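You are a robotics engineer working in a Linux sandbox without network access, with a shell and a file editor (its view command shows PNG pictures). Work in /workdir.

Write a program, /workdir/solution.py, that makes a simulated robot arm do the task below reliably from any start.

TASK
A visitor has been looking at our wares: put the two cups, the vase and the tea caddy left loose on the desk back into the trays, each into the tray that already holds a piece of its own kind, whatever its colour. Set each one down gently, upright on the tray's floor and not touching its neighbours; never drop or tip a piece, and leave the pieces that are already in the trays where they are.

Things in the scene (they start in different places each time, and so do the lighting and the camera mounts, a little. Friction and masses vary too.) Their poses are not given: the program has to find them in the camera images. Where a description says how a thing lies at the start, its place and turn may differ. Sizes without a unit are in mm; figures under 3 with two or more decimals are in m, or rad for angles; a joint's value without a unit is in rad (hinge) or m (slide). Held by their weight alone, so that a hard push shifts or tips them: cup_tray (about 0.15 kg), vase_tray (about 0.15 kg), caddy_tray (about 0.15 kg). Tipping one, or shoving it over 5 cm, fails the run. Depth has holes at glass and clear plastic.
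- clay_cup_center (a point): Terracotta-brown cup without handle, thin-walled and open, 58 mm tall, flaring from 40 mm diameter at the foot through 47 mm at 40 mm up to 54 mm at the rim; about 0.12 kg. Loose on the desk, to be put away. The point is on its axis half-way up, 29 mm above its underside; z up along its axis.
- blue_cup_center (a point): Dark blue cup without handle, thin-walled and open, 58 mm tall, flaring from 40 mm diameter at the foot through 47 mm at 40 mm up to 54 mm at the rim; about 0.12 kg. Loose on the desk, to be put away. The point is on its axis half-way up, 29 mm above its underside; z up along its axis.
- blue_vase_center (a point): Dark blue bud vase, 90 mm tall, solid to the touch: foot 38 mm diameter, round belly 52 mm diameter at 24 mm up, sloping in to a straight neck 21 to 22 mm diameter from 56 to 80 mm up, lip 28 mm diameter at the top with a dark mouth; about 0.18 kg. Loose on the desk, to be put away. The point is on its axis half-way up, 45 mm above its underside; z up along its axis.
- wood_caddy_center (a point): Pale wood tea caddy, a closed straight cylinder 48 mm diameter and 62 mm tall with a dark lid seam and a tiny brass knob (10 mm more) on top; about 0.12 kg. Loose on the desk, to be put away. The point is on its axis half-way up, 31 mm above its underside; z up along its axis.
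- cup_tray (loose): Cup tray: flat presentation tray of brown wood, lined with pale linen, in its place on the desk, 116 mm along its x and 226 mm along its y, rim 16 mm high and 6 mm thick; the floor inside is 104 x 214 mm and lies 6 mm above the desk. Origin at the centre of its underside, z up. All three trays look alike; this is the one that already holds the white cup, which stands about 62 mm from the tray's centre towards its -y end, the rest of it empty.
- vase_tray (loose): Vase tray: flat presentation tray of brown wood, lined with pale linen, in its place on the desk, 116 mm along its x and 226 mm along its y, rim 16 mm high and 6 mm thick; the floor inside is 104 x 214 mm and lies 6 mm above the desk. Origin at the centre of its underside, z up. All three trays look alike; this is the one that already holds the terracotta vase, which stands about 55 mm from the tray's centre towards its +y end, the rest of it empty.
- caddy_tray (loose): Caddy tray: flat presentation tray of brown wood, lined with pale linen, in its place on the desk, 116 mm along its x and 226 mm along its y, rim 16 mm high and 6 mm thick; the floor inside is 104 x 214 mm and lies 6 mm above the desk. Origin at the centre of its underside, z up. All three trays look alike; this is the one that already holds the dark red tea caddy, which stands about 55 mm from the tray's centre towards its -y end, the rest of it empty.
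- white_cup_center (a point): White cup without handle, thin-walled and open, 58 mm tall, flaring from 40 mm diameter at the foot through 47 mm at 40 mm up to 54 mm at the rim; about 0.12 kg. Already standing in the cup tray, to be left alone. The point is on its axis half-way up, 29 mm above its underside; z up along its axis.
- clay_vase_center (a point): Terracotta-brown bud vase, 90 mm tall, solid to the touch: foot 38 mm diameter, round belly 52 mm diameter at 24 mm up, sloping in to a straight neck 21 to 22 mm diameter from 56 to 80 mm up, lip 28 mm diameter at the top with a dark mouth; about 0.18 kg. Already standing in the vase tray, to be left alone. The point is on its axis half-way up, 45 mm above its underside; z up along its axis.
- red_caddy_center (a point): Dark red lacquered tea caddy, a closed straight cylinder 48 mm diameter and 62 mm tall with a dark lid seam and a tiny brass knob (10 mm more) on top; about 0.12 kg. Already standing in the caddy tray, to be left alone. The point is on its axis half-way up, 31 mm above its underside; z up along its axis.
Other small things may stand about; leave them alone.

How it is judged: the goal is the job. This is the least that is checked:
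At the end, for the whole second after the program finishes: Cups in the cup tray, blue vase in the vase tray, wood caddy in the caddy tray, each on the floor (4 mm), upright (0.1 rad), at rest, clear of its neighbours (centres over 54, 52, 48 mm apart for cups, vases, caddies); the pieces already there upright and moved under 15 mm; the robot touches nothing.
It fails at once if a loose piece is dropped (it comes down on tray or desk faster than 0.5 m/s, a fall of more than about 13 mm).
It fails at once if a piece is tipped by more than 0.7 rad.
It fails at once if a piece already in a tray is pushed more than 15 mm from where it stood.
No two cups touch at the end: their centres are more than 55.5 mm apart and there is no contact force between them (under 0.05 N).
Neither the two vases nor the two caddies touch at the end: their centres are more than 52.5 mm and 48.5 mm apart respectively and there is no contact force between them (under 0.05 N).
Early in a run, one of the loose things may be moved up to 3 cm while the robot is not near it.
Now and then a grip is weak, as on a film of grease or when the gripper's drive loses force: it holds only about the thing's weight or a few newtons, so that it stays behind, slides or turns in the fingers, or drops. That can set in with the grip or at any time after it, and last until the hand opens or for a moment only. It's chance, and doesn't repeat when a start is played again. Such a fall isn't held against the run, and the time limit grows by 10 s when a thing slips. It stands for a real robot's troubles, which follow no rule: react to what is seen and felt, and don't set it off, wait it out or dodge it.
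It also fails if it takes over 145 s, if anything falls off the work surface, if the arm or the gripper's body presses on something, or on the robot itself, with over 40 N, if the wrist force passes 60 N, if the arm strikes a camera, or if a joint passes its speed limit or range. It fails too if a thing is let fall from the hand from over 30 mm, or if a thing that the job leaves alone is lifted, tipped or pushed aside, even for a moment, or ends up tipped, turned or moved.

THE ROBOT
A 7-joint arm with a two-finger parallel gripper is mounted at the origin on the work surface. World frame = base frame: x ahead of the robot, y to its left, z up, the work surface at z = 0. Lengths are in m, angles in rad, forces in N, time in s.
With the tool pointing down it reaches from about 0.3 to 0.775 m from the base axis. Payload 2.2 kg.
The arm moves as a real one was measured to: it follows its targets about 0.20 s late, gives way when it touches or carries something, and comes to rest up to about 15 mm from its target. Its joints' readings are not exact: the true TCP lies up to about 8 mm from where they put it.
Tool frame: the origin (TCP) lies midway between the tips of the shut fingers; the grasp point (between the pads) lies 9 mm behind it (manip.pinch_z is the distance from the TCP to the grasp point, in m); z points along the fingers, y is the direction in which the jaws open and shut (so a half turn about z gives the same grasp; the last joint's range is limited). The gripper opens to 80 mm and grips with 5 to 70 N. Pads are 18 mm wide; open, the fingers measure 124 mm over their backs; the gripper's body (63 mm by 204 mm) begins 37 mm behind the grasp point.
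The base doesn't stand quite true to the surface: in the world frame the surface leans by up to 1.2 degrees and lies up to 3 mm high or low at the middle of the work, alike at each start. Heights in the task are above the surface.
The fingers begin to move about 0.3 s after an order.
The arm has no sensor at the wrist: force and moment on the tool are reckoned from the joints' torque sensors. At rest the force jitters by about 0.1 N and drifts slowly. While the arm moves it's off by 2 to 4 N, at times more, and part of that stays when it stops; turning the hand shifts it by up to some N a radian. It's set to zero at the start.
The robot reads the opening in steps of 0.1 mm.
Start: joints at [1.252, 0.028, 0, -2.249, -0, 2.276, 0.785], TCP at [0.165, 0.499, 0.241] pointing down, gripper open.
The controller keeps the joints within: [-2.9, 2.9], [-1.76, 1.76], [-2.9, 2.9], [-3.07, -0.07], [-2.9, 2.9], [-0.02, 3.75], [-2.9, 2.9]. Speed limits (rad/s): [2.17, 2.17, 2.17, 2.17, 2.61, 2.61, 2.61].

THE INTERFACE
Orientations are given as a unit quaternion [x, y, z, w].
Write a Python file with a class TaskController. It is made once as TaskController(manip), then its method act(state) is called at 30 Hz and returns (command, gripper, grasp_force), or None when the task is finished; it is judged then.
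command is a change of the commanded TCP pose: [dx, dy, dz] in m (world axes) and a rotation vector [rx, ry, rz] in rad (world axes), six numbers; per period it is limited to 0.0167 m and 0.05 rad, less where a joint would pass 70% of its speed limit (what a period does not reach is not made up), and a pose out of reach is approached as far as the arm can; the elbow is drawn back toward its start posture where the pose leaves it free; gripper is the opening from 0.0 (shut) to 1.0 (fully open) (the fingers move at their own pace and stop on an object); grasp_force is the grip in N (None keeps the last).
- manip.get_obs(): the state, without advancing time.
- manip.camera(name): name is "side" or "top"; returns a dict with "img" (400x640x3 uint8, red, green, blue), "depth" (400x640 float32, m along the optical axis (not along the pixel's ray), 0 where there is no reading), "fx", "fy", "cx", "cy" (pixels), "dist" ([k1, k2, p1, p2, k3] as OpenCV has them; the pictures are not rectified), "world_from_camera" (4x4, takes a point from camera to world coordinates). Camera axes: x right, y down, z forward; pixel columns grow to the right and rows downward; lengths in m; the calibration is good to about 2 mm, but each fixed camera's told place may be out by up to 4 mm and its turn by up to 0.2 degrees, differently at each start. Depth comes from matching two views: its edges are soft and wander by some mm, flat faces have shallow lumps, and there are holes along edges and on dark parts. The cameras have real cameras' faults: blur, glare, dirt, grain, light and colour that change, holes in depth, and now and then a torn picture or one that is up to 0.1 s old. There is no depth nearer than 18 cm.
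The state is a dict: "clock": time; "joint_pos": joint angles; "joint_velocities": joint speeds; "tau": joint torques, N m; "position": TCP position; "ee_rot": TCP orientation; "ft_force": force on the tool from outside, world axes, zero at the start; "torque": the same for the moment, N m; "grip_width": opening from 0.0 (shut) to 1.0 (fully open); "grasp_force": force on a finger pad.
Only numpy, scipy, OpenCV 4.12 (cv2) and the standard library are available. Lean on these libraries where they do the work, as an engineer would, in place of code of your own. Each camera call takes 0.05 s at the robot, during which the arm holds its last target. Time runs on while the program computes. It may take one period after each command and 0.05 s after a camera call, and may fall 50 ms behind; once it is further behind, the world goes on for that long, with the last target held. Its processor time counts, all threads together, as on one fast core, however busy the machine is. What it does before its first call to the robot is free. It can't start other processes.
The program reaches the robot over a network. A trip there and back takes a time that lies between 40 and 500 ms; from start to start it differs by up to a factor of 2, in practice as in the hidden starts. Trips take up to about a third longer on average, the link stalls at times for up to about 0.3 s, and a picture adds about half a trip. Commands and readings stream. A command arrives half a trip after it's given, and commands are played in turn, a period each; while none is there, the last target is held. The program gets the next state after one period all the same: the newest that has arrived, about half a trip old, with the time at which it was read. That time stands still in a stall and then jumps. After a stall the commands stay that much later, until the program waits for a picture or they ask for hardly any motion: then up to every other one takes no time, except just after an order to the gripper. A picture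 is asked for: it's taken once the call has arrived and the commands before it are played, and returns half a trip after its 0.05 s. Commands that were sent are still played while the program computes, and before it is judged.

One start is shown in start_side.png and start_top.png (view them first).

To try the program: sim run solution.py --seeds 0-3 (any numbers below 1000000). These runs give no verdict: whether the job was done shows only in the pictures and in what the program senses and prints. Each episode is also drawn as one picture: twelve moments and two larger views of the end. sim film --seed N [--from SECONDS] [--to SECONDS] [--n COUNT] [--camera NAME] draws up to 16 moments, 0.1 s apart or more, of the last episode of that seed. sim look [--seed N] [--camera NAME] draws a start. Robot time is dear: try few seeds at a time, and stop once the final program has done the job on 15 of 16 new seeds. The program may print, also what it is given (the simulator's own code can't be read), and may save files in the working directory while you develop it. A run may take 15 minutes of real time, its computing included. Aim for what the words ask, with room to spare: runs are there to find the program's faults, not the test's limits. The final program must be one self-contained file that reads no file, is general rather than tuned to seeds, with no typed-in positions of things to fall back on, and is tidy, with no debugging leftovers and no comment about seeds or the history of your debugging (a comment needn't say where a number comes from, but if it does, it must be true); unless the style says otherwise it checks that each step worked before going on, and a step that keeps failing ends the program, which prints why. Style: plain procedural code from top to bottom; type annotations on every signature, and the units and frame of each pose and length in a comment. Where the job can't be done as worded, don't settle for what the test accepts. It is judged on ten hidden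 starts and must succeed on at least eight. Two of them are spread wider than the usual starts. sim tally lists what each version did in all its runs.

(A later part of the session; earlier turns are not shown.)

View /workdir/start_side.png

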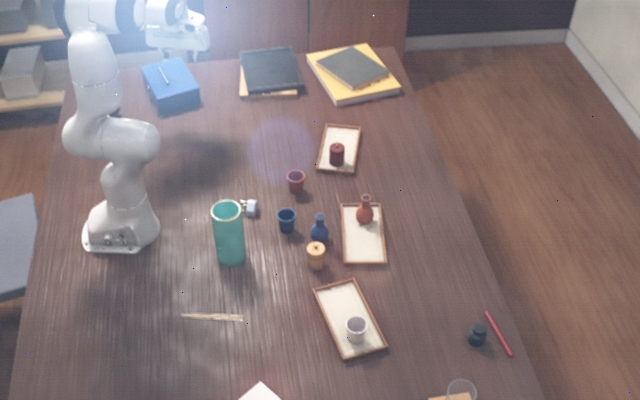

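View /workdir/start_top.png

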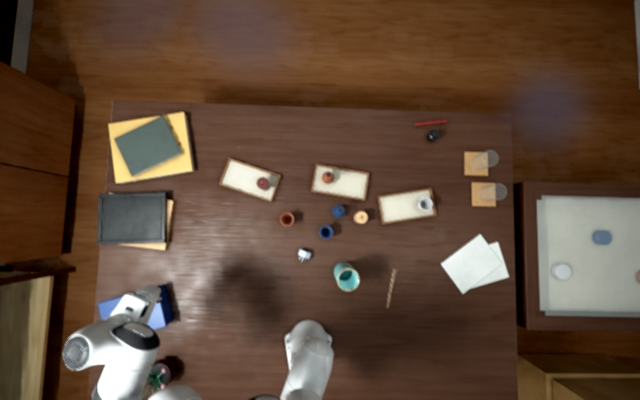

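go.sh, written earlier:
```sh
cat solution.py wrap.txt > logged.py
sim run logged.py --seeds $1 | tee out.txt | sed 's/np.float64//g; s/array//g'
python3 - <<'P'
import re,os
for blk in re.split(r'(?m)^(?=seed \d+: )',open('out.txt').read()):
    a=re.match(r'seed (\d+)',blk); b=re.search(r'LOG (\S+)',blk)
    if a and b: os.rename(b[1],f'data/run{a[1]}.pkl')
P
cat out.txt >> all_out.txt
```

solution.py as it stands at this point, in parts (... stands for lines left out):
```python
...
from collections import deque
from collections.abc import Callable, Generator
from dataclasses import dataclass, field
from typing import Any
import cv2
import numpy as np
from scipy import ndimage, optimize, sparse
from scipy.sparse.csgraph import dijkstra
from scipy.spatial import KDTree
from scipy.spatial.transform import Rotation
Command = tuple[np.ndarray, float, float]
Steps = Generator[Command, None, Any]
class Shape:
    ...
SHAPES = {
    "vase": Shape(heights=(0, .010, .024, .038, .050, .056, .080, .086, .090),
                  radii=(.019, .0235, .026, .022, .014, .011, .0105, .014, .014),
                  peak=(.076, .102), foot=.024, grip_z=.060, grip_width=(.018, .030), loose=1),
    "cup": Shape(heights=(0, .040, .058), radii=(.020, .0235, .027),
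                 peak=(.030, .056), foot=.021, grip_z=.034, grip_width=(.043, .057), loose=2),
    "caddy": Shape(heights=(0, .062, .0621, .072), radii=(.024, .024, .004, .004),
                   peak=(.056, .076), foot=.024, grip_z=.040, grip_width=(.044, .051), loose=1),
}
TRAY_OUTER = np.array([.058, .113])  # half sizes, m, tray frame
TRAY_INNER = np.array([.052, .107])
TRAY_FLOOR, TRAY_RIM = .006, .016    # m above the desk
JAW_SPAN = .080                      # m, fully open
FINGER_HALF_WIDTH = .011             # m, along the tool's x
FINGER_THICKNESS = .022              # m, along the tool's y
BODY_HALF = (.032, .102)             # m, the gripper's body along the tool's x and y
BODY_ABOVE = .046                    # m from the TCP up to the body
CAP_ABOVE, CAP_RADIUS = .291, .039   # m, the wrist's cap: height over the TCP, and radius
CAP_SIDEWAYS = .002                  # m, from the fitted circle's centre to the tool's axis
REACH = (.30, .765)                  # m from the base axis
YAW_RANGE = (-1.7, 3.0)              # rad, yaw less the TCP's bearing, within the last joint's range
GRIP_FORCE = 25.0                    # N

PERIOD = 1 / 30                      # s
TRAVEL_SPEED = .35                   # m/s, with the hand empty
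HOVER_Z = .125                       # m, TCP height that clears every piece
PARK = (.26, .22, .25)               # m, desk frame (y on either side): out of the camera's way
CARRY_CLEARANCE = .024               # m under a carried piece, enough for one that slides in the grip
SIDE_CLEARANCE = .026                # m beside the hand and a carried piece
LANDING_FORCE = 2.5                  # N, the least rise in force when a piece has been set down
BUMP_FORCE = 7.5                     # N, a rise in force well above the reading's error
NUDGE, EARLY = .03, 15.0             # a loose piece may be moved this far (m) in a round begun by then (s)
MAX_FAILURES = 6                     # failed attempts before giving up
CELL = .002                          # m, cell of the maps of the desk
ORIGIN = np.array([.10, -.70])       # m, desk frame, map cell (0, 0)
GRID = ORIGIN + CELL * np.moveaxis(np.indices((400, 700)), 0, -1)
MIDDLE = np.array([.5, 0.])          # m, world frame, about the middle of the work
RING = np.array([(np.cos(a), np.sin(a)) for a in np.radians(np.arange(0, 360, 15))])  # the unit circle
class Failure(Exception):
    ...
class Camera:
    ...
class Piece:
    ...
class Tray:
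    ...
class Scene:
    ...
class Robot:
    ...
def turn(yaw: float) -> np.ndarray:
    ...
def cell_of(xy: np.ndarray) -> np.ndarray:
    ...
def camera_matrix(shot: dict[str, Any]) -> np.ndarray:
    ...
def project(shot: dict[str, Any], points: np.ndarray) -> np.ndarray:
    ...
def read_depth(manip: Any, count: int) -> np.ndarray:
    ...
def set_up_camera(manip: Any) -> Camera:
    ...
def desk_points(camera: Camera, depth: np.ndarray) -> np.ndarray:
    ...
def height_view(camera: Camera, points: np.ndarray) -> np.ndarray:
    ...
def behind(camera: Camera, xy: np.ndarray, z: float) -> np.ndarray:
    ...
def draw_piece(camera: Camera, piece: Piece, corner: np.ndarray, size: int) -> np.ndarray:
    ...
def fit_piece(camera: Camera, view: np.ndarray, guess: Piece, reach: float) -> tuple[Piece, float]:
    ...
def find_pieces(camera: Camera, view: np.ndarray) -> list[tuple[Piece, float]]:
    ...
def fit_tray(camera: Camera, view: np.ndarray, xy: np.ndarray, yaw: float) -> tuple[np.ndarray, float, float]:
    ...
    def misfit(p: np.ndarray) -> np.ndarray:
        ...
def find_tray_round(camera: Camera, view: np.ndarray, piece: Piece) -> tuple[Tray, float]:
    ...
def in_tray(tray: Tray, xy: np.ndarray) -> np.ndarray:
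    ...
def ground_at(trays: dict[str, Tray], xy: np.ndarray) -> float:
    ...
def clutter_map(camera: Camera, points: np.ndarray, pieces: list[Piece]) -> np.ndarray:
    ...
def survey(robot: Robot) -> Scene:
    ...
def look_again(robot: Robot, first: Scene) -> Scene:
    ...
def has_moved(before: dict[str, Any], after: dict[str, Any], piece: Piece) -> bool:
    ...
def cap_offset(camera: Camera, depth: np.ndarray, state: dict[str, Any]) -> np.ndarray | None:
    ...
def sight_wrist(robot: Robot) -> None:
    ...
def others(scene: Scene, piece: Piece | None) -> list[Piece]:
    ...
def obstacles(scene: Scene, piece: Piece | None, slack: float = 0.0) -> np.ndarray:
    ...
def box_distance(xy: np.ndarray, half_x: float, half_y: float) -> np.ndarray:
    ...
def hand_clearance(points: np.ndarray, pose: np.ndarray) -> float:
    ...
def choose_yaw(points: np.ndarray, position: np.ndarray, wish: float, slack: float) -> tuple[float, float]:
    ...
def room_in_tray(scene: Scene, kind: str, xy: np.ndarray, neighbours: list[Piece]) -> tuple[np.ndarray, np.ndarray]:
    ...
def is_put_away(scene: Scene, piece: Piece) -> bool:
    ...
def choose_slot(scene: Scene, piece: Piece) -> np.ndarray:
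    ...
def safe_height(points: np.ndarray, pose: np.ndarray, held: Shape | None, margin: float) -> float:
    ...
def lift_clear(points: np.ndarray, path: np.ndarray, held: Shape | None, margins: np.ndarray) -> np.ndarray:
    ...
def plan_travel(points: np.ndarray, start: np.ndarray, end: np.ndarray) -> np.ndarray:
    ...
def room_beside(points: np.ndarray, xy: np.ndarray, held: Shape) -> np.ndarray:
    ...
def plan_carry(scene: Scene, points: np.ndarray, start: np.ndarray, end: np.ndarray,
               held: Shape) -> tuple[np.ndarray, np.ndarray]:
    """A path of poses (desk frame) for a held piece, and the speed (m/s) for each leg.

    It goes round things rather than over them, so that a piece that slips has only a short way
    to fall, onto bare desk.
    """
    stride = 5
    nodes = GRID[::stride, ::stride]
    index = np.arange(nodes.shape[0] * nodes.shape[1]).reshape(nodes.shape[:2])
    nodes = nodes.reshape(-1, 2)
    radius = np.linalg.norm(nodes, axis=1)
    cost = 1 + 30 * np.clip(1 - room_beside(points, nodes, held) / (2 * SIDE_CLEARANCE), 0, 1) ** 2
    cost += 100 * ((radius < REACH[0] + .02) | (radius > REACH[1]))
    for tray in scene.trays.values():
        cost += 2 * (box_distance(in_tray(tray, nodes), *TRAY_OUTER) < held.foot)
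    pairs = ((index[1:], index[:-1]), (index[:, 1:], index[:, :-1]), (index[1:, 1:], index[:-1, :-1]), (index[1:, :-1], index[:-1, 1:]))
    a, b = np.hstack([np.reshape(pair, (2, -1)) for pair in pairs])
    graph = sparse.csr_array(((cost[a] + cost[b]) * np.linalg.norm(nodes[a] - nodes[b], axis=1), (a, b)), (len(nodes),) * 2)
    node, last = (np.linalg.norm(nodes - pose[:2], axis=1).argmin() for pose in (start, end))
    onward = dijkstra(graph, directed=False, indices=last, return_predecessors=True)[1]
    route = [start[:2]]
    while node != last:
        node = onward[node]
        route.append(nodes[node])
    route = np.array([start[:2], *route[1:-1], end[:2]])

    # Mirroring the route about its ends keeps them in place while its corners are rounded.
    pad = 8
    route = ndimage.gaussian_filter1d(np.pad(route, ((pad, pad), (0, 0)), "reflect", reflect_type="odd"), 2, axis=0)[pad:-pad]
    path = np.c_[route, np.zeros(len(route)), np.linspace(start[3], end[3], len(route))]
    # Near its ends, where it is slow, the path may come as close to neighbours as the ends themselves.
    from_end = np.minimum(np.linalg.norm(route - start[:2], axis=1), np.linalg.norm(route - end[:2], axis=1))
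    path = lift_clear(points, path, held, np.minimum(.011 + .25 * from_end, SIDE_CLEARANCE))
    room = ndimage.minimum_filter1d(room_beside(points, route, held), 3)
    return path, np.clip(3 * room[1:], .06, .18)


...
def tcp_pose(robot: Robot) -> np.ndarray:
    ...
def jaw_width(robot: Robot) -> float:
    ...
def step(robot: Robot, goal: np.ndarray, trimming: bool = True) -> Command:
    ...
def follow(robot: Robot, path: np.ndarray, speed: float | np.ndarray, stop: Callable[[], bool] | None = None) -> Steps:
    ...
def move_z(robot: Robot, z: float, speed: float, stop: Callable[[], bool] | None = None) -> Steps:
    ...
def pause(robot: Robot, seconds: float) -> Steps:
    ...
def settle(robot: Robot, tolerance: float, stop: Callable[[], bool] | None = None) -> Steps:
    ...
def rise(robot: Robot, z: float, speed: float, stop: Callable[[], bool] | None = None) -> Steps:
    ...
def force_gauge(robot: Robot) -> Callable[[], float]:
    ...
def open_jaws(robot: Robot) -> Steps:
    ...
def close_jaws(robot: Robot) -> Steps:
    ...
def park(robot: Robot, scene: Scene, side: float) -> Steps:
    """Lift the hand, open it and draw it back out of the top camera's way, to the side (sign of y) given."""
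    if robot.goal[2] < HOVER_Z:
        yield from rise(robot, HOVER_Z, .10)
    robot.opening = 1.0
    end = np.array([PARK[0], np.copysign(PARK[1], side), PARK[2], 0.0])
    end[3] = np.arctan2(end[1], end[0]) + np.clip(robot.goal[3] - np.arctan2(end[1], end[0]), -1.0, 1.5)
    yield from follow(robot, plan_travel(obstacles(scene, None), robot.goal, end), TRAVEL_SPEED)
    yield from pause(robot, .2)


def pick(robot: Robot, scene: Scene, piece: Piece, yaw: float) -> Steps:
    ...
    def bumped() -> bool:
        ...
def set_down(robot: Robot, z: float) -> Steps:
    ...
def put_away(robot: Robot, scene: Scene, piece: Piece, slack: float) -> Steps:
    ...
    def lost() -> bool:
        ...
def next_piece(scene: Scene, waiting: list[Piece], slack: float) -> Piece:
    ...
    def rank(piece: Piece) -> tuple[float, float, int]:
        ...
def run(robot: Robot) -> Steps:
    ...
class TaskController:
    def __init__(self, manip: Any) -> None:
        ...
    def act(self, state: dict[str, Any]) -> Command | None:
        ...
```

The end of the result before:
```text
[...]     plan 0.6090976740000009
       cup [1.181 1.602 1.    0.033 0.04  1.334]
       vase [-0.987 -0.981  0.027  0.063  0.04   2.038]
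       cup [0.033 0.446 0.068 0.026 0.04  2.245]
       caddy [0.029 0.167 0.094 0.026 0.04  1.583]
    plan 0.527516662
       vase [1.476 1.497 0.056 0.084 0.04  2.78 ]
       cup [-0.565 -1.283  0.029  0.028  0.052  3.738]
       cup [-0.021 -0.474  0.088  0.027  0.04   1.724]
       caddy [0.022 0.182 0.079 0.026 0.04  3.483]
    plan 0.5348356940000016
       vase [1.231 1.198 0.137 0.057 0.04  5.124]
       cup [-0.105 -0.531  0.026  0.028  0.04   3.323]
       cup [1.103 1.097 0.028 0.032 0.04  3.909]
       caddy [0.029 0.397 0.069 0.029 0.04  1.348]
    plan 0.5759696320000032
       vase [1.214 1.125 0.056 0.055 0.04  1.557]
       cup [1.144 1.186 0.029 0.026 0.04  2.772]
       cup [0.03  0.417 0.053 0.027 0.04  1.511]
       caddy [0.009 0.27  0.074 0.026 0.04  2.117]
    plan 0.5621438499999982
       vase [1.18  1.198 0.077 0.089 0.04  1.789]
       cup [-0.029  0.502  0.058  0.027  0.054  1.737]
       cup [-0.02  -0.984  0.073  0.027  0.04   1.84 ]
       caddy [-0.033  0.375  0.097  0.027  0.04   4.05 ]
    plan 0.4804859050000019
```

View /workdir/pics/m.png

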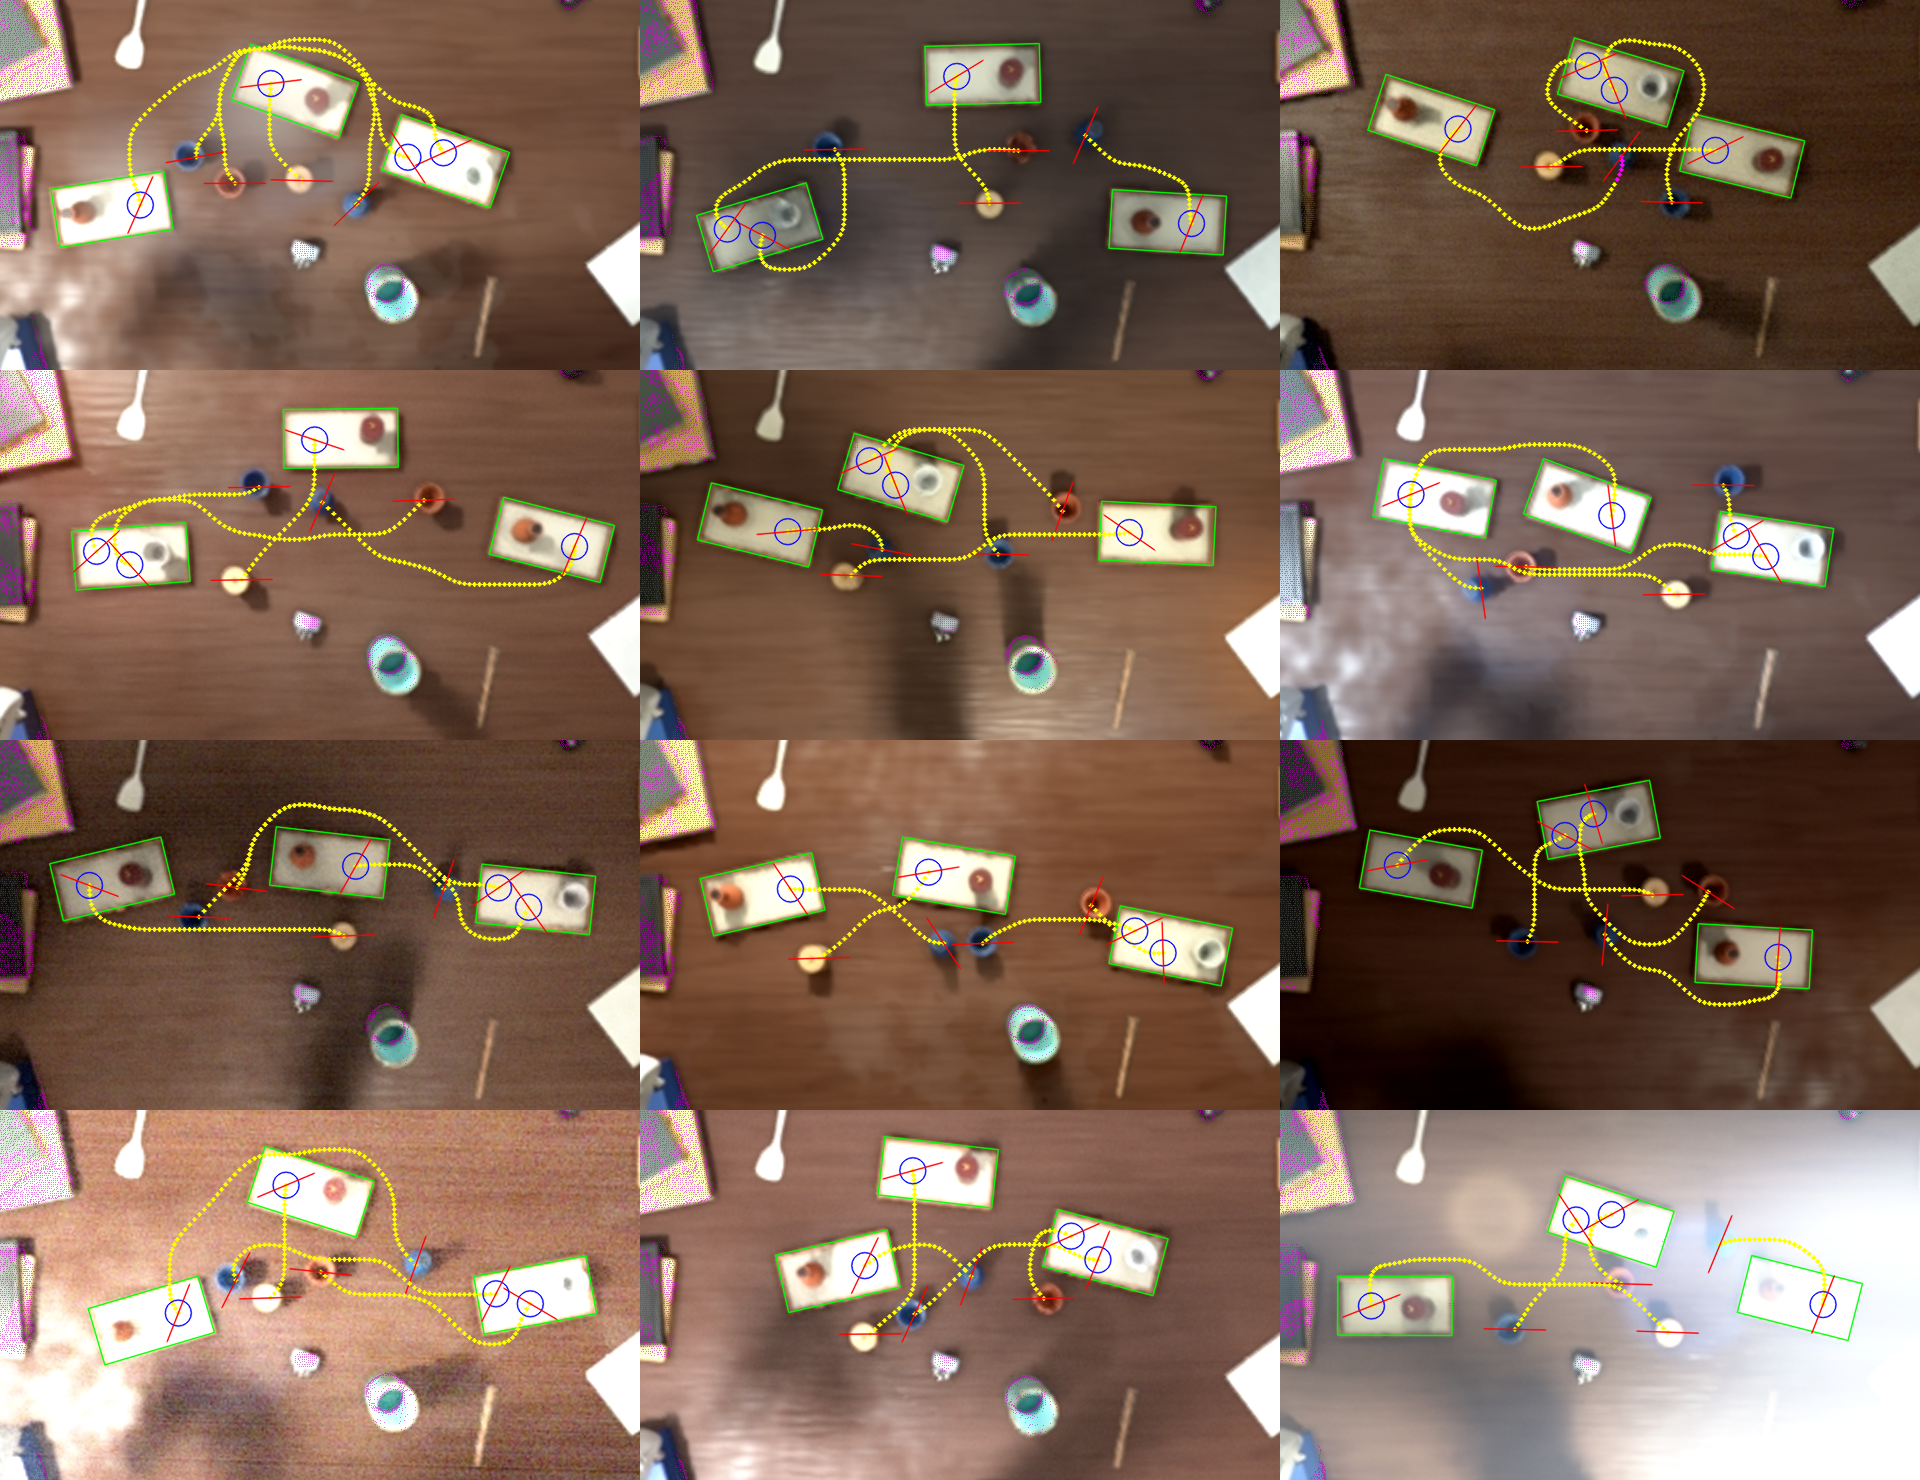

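```bash
cd /workdir; python3 - <<'E'
s=open('solution.py').read()
def rep(a,b):
    global s
    assert s.count(a)>=1,a
    s=s.replace(a,b)
rep("cost = 1 + 30 *","cost = 1 + 20 *")
rep("    cost += 100 * ((radius < REACH[0] + .02) | (radius > REACH[1]))\n","    cost += 100 * ((radius < REACH[0] + .02) | (radius > REACH[1])) + 3 * (radius > REACH[1] - .04)\n")
rep("YAW_RANGE = (-1.7, 3.0)","YAW_RANGE = (-1.5, 2.8)")
rep("    end[3] = np.arctan2(end[1], end[0]) + np.clip(robot.goal[3] - np.arctan2(end[1], end[0]), -1.0, 1.5)\n","")
open('solution.py','w').write(s)
E
bash go.sh 12-19 | grep -v -e 'moved? .* \[0 0\]' -e offset -e LOG -e drawn -e printed -e '  scene'| cut -c1-190; python3 cal.py 12 13 14 15 16 17 18 19
```

```text
seed 12: ran (86.68 s, 1.72 s of it while the program computed)
  peaks (forces smoothed over 0.04 s; joint_speed as a share of its limit): {'wrist_N': 4.56, 'joint_speed': 0.57}
    Piece(kind='vase', xy=([0.57629213, 0.2235969 ]), base=0.0) slot [0.4491 0.3403 0.066 ] yaws 1.27 1.31 room 0.105 0.075 z [0.04 0.04 0.04] 0.04
    grip vase 0.021 24.6 11.3667
    touch [ 0.0012  0.0006  0.0013 -0.0007] goal -0.0092 F 3.6 0.021 17.825
    Piece(kind='cup', xy=([ 0.55958158, -0.11242548]), base=0.0) slot [ 0.5038 -0.4157  0.04  ] yaws -0.02 0.69 room 0.097 0.028 z [0.04 0.04 0.04] 0.04
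    grip cup 0.0474 24.9 31.35
    touch [ 0.0009 -0.0006  0.0013  0.0057] goal -0.0072 F 3.8 0.0474 40.2
    Piece(kind='cup', xy=([0.4544162 , 0.11293719]), base=0.0) slot [ 0.4864 -0.3463  0.04  ] yaws 0.02 -0.84 room 0.093 0.028 z [0.04 0.04 0.04] 0.04
       moved? cup 0.94 0.94 [1 0]
    grip cup 0.0467 24.4 54.2417
    touch [ 0.0002 -0.0002 -0.001  -0.0006] goal -0.0097 F 4.0 0.0467 62.1667
    Piece(kind='caddy', xy=([ 0.4126176 , -0.23919787]), base=0.0) slot [ 0.6841 -0.0208  0.046 ] yaws -0.03 -0.57 room 0.049 0.03 z [0.04 0.04 0.04] 0.04
       moved? caddy 0.74 0.75 [2 0]
    grip caddy 0.0472 24.9 73.425
    touch [ 0.0001  0.0004  0.002  -0.0011] goal -0.0102 F 3.7 0.0472 80.4583
    Done: every piece is seen standing in its tray.
seed 13: ran (86.64 s, 1.49 s of it while the program computed)
  peaks (forces smoothed over 0.04 s; joint_speed as a share of its limit): {'wrist_N': 7.35, 'joint_speed': 0.59}
    Piece(kind='vase', xy=([ 0.57215043, -0.22046131]), base=0.0) slot [0.5617 0.2653 0.066 ] yaws 1.25 0.94 room 0.088 0.059 z [0.04 0.04 0.04] 0.04
    grip vase 0.0213 5.7 12.4417
    touch [-0.001  -0.0006  0.0094  0.0014] goal -0.0022 F 4.2 0.0209 19.5667
    Piece(kind='cup', xy=([0.42852923, 0.25682616]), base=0.0) slot [ 0.519  -0.3726  0.04  ] yaws -0.0 0.84 room 0.087 0.027 z [0.04 0.04 0.04] 0.04
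    grip cup 0.0472 24.4 31.575
    touch [-0.0038  0.0037  0.0006  0.0063] goal -0.0147 F 3.3 0.0472 42.525
    Piece(kind='cup', xy=([ 0.45222881, -0.00194791]), base=0.0) slot [ 0.4974 -0.3044  0.04  ] yaws -0.54 -0.93 room 0.033 0.028 z [0.04 0.04 0.04] 0.04
    grip cup 0.0472 24.2 53.4333
    touch [ 0.0006 -0.0007 -0.0059  0.0003] goal -0.0162 F 3.5 0.0441 61.8833
    Piece(kind='caddy', xy=([ 0.45743677, -0.12535005]), base=0.0) slot [0.685 0.037 0.046] yaws -0.01 -0.41 room 0.09 0.026 z [0.04 0.04 0.04] 0.04
    grip caddy 0.0472 25.0 74.075
    touch [-0.     -0.      0.0024 -0.0007] goal -0.0067 F 3.3 0.0472 80.3583
    Done: every piece is seen standing in its tray.
seed 14: ran (90.93 s, 1.43 s of it while the program computed)
  peaks (forces smoothed over 0.04 s; joint_speed as a share of its limit): {'wrist_N': 4.64, 'joint_speed': 0.63}
    Piece(kind='vase', xy=([0.36628598, 0.21145287]), base=0.0) slot [ 0.5187 -0.5059  0.066 ] yaws 1.26 1.25 room 0.08 0.077 z [0.04 0.04 0.04] 0.04
    grip vase 0.0228 20.9 12.35
    touch [-0.002   0.0028 -0.0024 -0.0002] goal -0.0127 F 3.6 0.0228 23.3917
    Piece(kind='cup', xy=([ 0.45940811, -0.14433472]), base=0.0) slot [0.4892 0.3646 0.04  ] yaws 0.04 1.06 room 0.028 0.026 z [0.04 0.04 0.04] 0.04
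    grip cup 0.0483 24.4 35.3833
    touch [-0.      0.0001  0.0022  0.0002] goal -0.0067 F 3.9 0.0483 43.9583
    Piece(kind='cup', xy=([0.56305546, 0.12129285]), base=0.0) slot [0.4419 0.4184 0.04  ] yaws -0.01 -0.34 room 0.096 0.026 z [0.04 0.04 0.04] 0.04
    grip cup 0.0472 24.4 56.125
    touch [ 0.0003  0.      0.0004 -0.0009] goal -0.0102 F 4.1 0.0472 63.6917
    Piece(kind='caddy', xy=([ 0.39773476, -0.21626174]), base=0.0) slot [0.6838 0.033  0.046 ] yaws 0.0 0.15 room 1.0 0.026 z [0.04 0.04 0.04] 0.04
    grip caddy 0.0472 24.9 77.575
    touch [-0.0003 -0.0006  0.0008  0.0046] goal -0.0087 F 3.4 0.0474 84.65
    Done: every piece is seen standing in its tray.
seed 15: ran (85.74 s, 1.34 s of it while the program computed)
  peaks (forces smoothed over 0.04 s; joint_speed as a share of its limit): {'wrist_N': 4.8, 'joint_speed': 0.56}
    Piece(kind='vase', xy=([0.5804855 , 0.03750846]), base=0.0) slot [ 0.5518 -0.4625  0.066 ] yaws 1.44 1.48 room 0.056 0.082 z [0.04 0.04 0.04] 0.04
    grip vase 0.0213 4.7 11.7333
    touch [-0.002   0.0002 -0.0006 -0.0003] goal -0.0142 F 4.6 0.0213 21.9583
    Piece(kind='cup', xy=([ 0.49841397, -0.18387535]), base=0.0) slot [ 0.653  -0.0855  0.04  ] yaws -0.01 -0.99 room 0.046 0.027 z [0.04 0.04 0.04] 0.04
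    grip cup 0.0478 24.5 33.3417
    touch [ 0.0001 -0.0002  0.0023 -0.0006] goal -0.0072 F 4.1 0.0478 39.4
    Piece(kind='cup', xy=([0.45425161, 0.10607346]), base=0.0) slot [ 0.6987 -0.0326  0.04  ] yaws 0.01 0.45 room 0.092 0.027 z [0.04 0.04 0.04] 0.04
    grip cup 0.0482 24.4 51.1
    touch [0.0006 0.001  0.0035 0.0003] goal -0.0082 F 3.7 0.0482 58.6167
    Piece(kind='caddy', xy=([ 0.41524514, -0.19889607]), base=0.0) slot [0.4917 0.4412 0.046 ] yaws -0.03 -0.13 room 1.0 0.026 z [0.04 0.04 0.04] 0.04
    grip caddy 0.0472 25.0 70.1417
    touch [-0.0048 -0.0047  0.0034  0.0003] goal -0.0142 F 3.8 0.0472 79.9583
    Done: every piece is seen standing in its tray.
seed 16: ran (81.28 s, 1.6 s of it while the program computed)
  peaks (forces smoothed over 0.04 s; joint_speed as a share of its limit): {'wrist_N': 5.35, 'joint_speed': 0.52}
    Piece(kind='vase', xy=([0.50447353, 0.18733079]), base=0.0) slot [0.4301 0.293  0.066 ] yaws 1.1 1.26 room 0.059 0.059 z [0.04 0.04 0.04] 0.04
    grip vase 0.0209 25.1 12.1583
    touch [-0.0057 -0.0037  0.0005  0.0009] goal -0.0122 F 4.0 0.0209 17.775
    Piece(kind='cup', xy=([ 0.45383172, -0.000459  ]), base=0.0) slot [ 0.3813 -0.2419  0.04  ] yaws -1.18 -1.19 room 0.025 0.03 z [0.082 0.04  0.04 ] 0.082
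    grip cup 0.0485 25.4 28.75
    touch [ 0.0011 -0.0003  0.0043 -0.0031] goal -0.0047 F 6.3 0.0485 36.7
    Piece(kind='cup', xy=([ 0.4777643 , -0.05733937]), base=0.0) slot [ 0.4194 -0.1813  0.04  ] yaws -0.02 0.57 room 0.095 0.028 z [0.04 0.04 0.04] 0.04
       moved? cup 0.82 0.82 [1 0]
    grip cup 0.0472 24.4 48.8583
    touch [ 0.0011 -0.0009  0.0004  0.    ] goal -0.0082 F 4.3 0.0472 54.6833
    Piece(kind='caddy', xy=([0.39624558, 0.13797201]), base=0.0) slot [0.6009 0.0812 0.046 ] yaws 0.04 -0.41 room 0.036 0.027 z [0.04 0.04 0.04] 0.04
    grip caddy 0.0472 25.0 68.4333
    touch [-0.      0.0004 -0.0013 -0.0028] goal -0.0127 F 3.9 0.0472 74.9833
    Done: every piece is seen standing in its tray.
seed 17: ran (100.59 s, 1.57 s of it while the program computed)
  peaks (forces smoothed over 0.04 s; joint_speed as a share of its limit): {'wrist_N': 3.68, 'joint_speed': 0.56}
    Piece(kind='vase', xy=([ 0.47510776, -0.10938151]), base=0.0) slot [ 0.4584 -0.4185  0.066 ] yaws 1.55 1.52 room 0.059 0.073 z [0.04 0.04 0.04] 0.04
       moved? vase 0.46 0.86 [-4  5]
       moved? vase 0.49 0.87 [-4  5]
    With the vase: a vase has moved since the last look.
    Piece(kind='vase', xy=([ 0.4901985, -0.0946673]), base=0.0) slot [ 0.4584 -0.4185  0.066 ] yaws 0.87 1.04 room 0.06 0.057 z [0.04 0.04 0.04] 0.04
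    grip vase 0.021 24.8 20.3417
    touch [-0.0025  0.0033  0.0008  0.0003] goal -0.0147 F 3.5 0.021 29.3083
    Piece(kind='cup', xy=([0.45632392, 0.14184354]), base=0.0) slot [ 0.647  -0.0057  0.04  ] yaws 0.0 -0.87 room 0.033 0.026 z [0.04  0.062 0.04 ] 0.062
    grip cup 0.0479 24.3 41.6083
    touch [ 0.0005 -0.0005  0.0001  0.004 ] goal -0.0102 F 4.0 0.0479 49.9333
    Piece(kind='cup', xy=([0.53681912, 0.17258757]), base=0.0) slot [0.6846 0.0552 0.04  ] yaws -0.47 0.58 room 0.028 0.027 z [0.04 0.04 0.04] 0.04
    grip cup 0.0485 24.4 64.2333
    touch [0.0005 0.0007 0.0019 0.    ] goal -0.0087 F 3.0 0.0485 71.2167
    Piece(kind='caddy', xy=([0.5118516 , 0.01076782]), base=0.0) slot [0.5216 0.4048 0.046 ] yaws -0.04 -0.44 room 0.098 0.028 z [0.04 0.04 0.04] 0.04
    grip caddy 0.0472 25.0 85.2083
    touch [-0.0038 -0.0035  0.0012 -0.0036] goal -0.0122 F 3.7 0.0472 94.3083
    Done: every piece is seen standing in its tray.
seed 18: ran (102.56 s, 1.72 s of it while the program computed)
  peaks (forces smoothed over 0.04 s; joint_speed as a share of its limit): {'wrist_N': 3.54, 'joint_speed': 0.6}
    Piece(kind='vase', xy=([0.38020376, 0.23070624]), base=0.0) slot [ 0.4239 -0.5199  0.066 ] yaws 2.09 1.85 room 0.056 0.082 z [0.04  0.068 0.04 ] 0.083
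    grip vase 0.0217 20.1 13.2833
    touch [-0.0027  0.0036 -0.0018  0.    ] goal -0.0137 F 3.5 0.0214 28.425
    Piece(kind='cup', xy=([ 0.53129834, -0.02767013]), base=0.0) slot [0.6727 0.102  0.04  ] yaws -0.03 -1.11 room 0.103 0.026 z [0.04 0.04 0.04] 0.04
    grip cup 0.0469 24.5 42.4417
    touch [ 0.0005 -0.0002 -0.001  -0.0004] goal -0.0112 F 3.8 0.0469 49.2167
    Piece(kind='cup', xy=([0.45164733, 0.16312737]), base=0.0) slot [0.7209 0.15   0.04  ] yaws -0.03 0.55 room 0.104 0.027 z [0.04 0.04 0.04] 0.054
    grip cup 0.0488 24.4 61.9
    touch [ 0.0006 -0.0001  0.0013  0.0013] goal -0.0092 F 4.2 0.0488 69.7417
    Piece(kind='caddy', xy=([ 0.56182751, -0.23864828]), base=0.0) slot [0.5601 0.4154 0.046 ] yaws 0.02 -0.46 room 1.0 0.028 z [0.04 0.04 0.04] 0.04
    grip caddy 0.0474 24.9 84.4667
    touch [-0.0076 -0.0062  0.0032 -0.0033] goal -0.0127 F 4.7 0.0474 96.1917
    Done: every piece is seen standing in its tray.
seed 19: ran (100.12 s, 2.08 s of it while the program computed)
  peaks (forces smoothed over 0.04 s; joint_speed as a share of its limit): {'wrist_N': 5.83, 'joint_speed': 0.62}
    Piece(kind='vase', xy=([0.59334347, 0.20648728]), base=0.0) slot [ 0.4123 -0.383   0.066 ] yaws 1.23 1.27 room 0.082 0.083 z [0.04  0.047 0.04 ] 0.082
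       moved? vase 0.19 0.99 [ 1 -9]
       moved? vase 0.19 0.99 [ 1 -9]
    With the vase: a vase has moved since the last look.
    Piece(kind='vase', xy=([0.56487896, 0.20701121]), base=0.0) slot [ 0.4123 -0.383   0.066 ] yaws -0.03 -0.81 room 0.083 0.057 z [0.04  0.046 0.04 ] 0.082
    grip vase 0.0209 25.0 16.5417
    touch [-0.0026  0.0025 -0.      0.0056] goal -0.0142 F 3.5 0.0209 29.025
    Piece(kind='cup', xy=([ 0.57532893, -0.19681788]), base=0.0) slot [0.4481 0.3678 0.04  ] yaws 0.01 1.11 room 0.042 0.028 z [0.04  0.042 0.04 ] 0.082
       moved? cup 0.8 0.8 [1 0]
    grip cup 0.0474 24.5 41.025
    touch [-0.003  -0.0022  0.0002 -0.0068] goal -0.0157 F 3.4 0.0474 52.875
    Piece(kind='cup', xy=([0.48286169, 0.06048381]), base=0.0) slot [0.4993 0.4178 0.04  ] yaws -0.02 0.32 room 0.047 0.027 z [0.04 0.04 0.04] 0.04
    grip cup 0.0476 24.3 65.2
    touch [-0.0041 -0.0037  0.0003 -0.0064] goal -0.0182 F 4.0 0.0476 73.925
    Piece(kind='caddy', xy=([ 0.56332227, -0.04911043]), base=0.0) slot [0.7077 0.0971 0.046 ] yaws 0.01 0.4 room 0.107 0.026 z [0.04 0.04 0.04] 0.04
    grip caddy 0.0472 25.0 86.85
    touch [ 0.0014 -0.0003 -0.0015  0.0019] goal -0.0167 F 3.5 0.0472 93.7417
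    Done: every piece is seen standing in its tray.
8 run
12 [('vase', 47, 6), ('cup', 15, 12), ('cup', 17, 8), ('caddy', 44, 9)]
13 [('vase', 58, 11), ('cup', 13, 7), ('cup', 17, 9), ('caddy', 43, 10)]
14 [('vase', 49, 9), ('cup', 14, 8), ('cup', 14, 11), ('caddy', 52, 8)]
15 [('vase', 51, 7), ('cup', 18, 11), ('cup', 15, 11), ('caddy', 53, 8)]
16 [('vase', 48, 7), ('cup', 8, 6), ('cup', 19, 7), ('caddy', 57, 7)]
17 [('vase', 42, 9), ('cup', 17, 7), ('cup', 17, 10), ('caddy', 49, 11)]
18 [('vase', 45, 13), ('cup', 15, 12), ('cup', 11, 7), ('caddy', 40, 13)]
19 [('vase', 51, 11), ('cup', 9, 10), ('cup', 11, 11), ('caddy', 53, 11)]
params [-1.2426 -0.6533  2.4564] +- [0.7003 0.4189 1.2343] rms [1.6047 3.1697] [1.6442 2.8304] 0.005305722284719983
```

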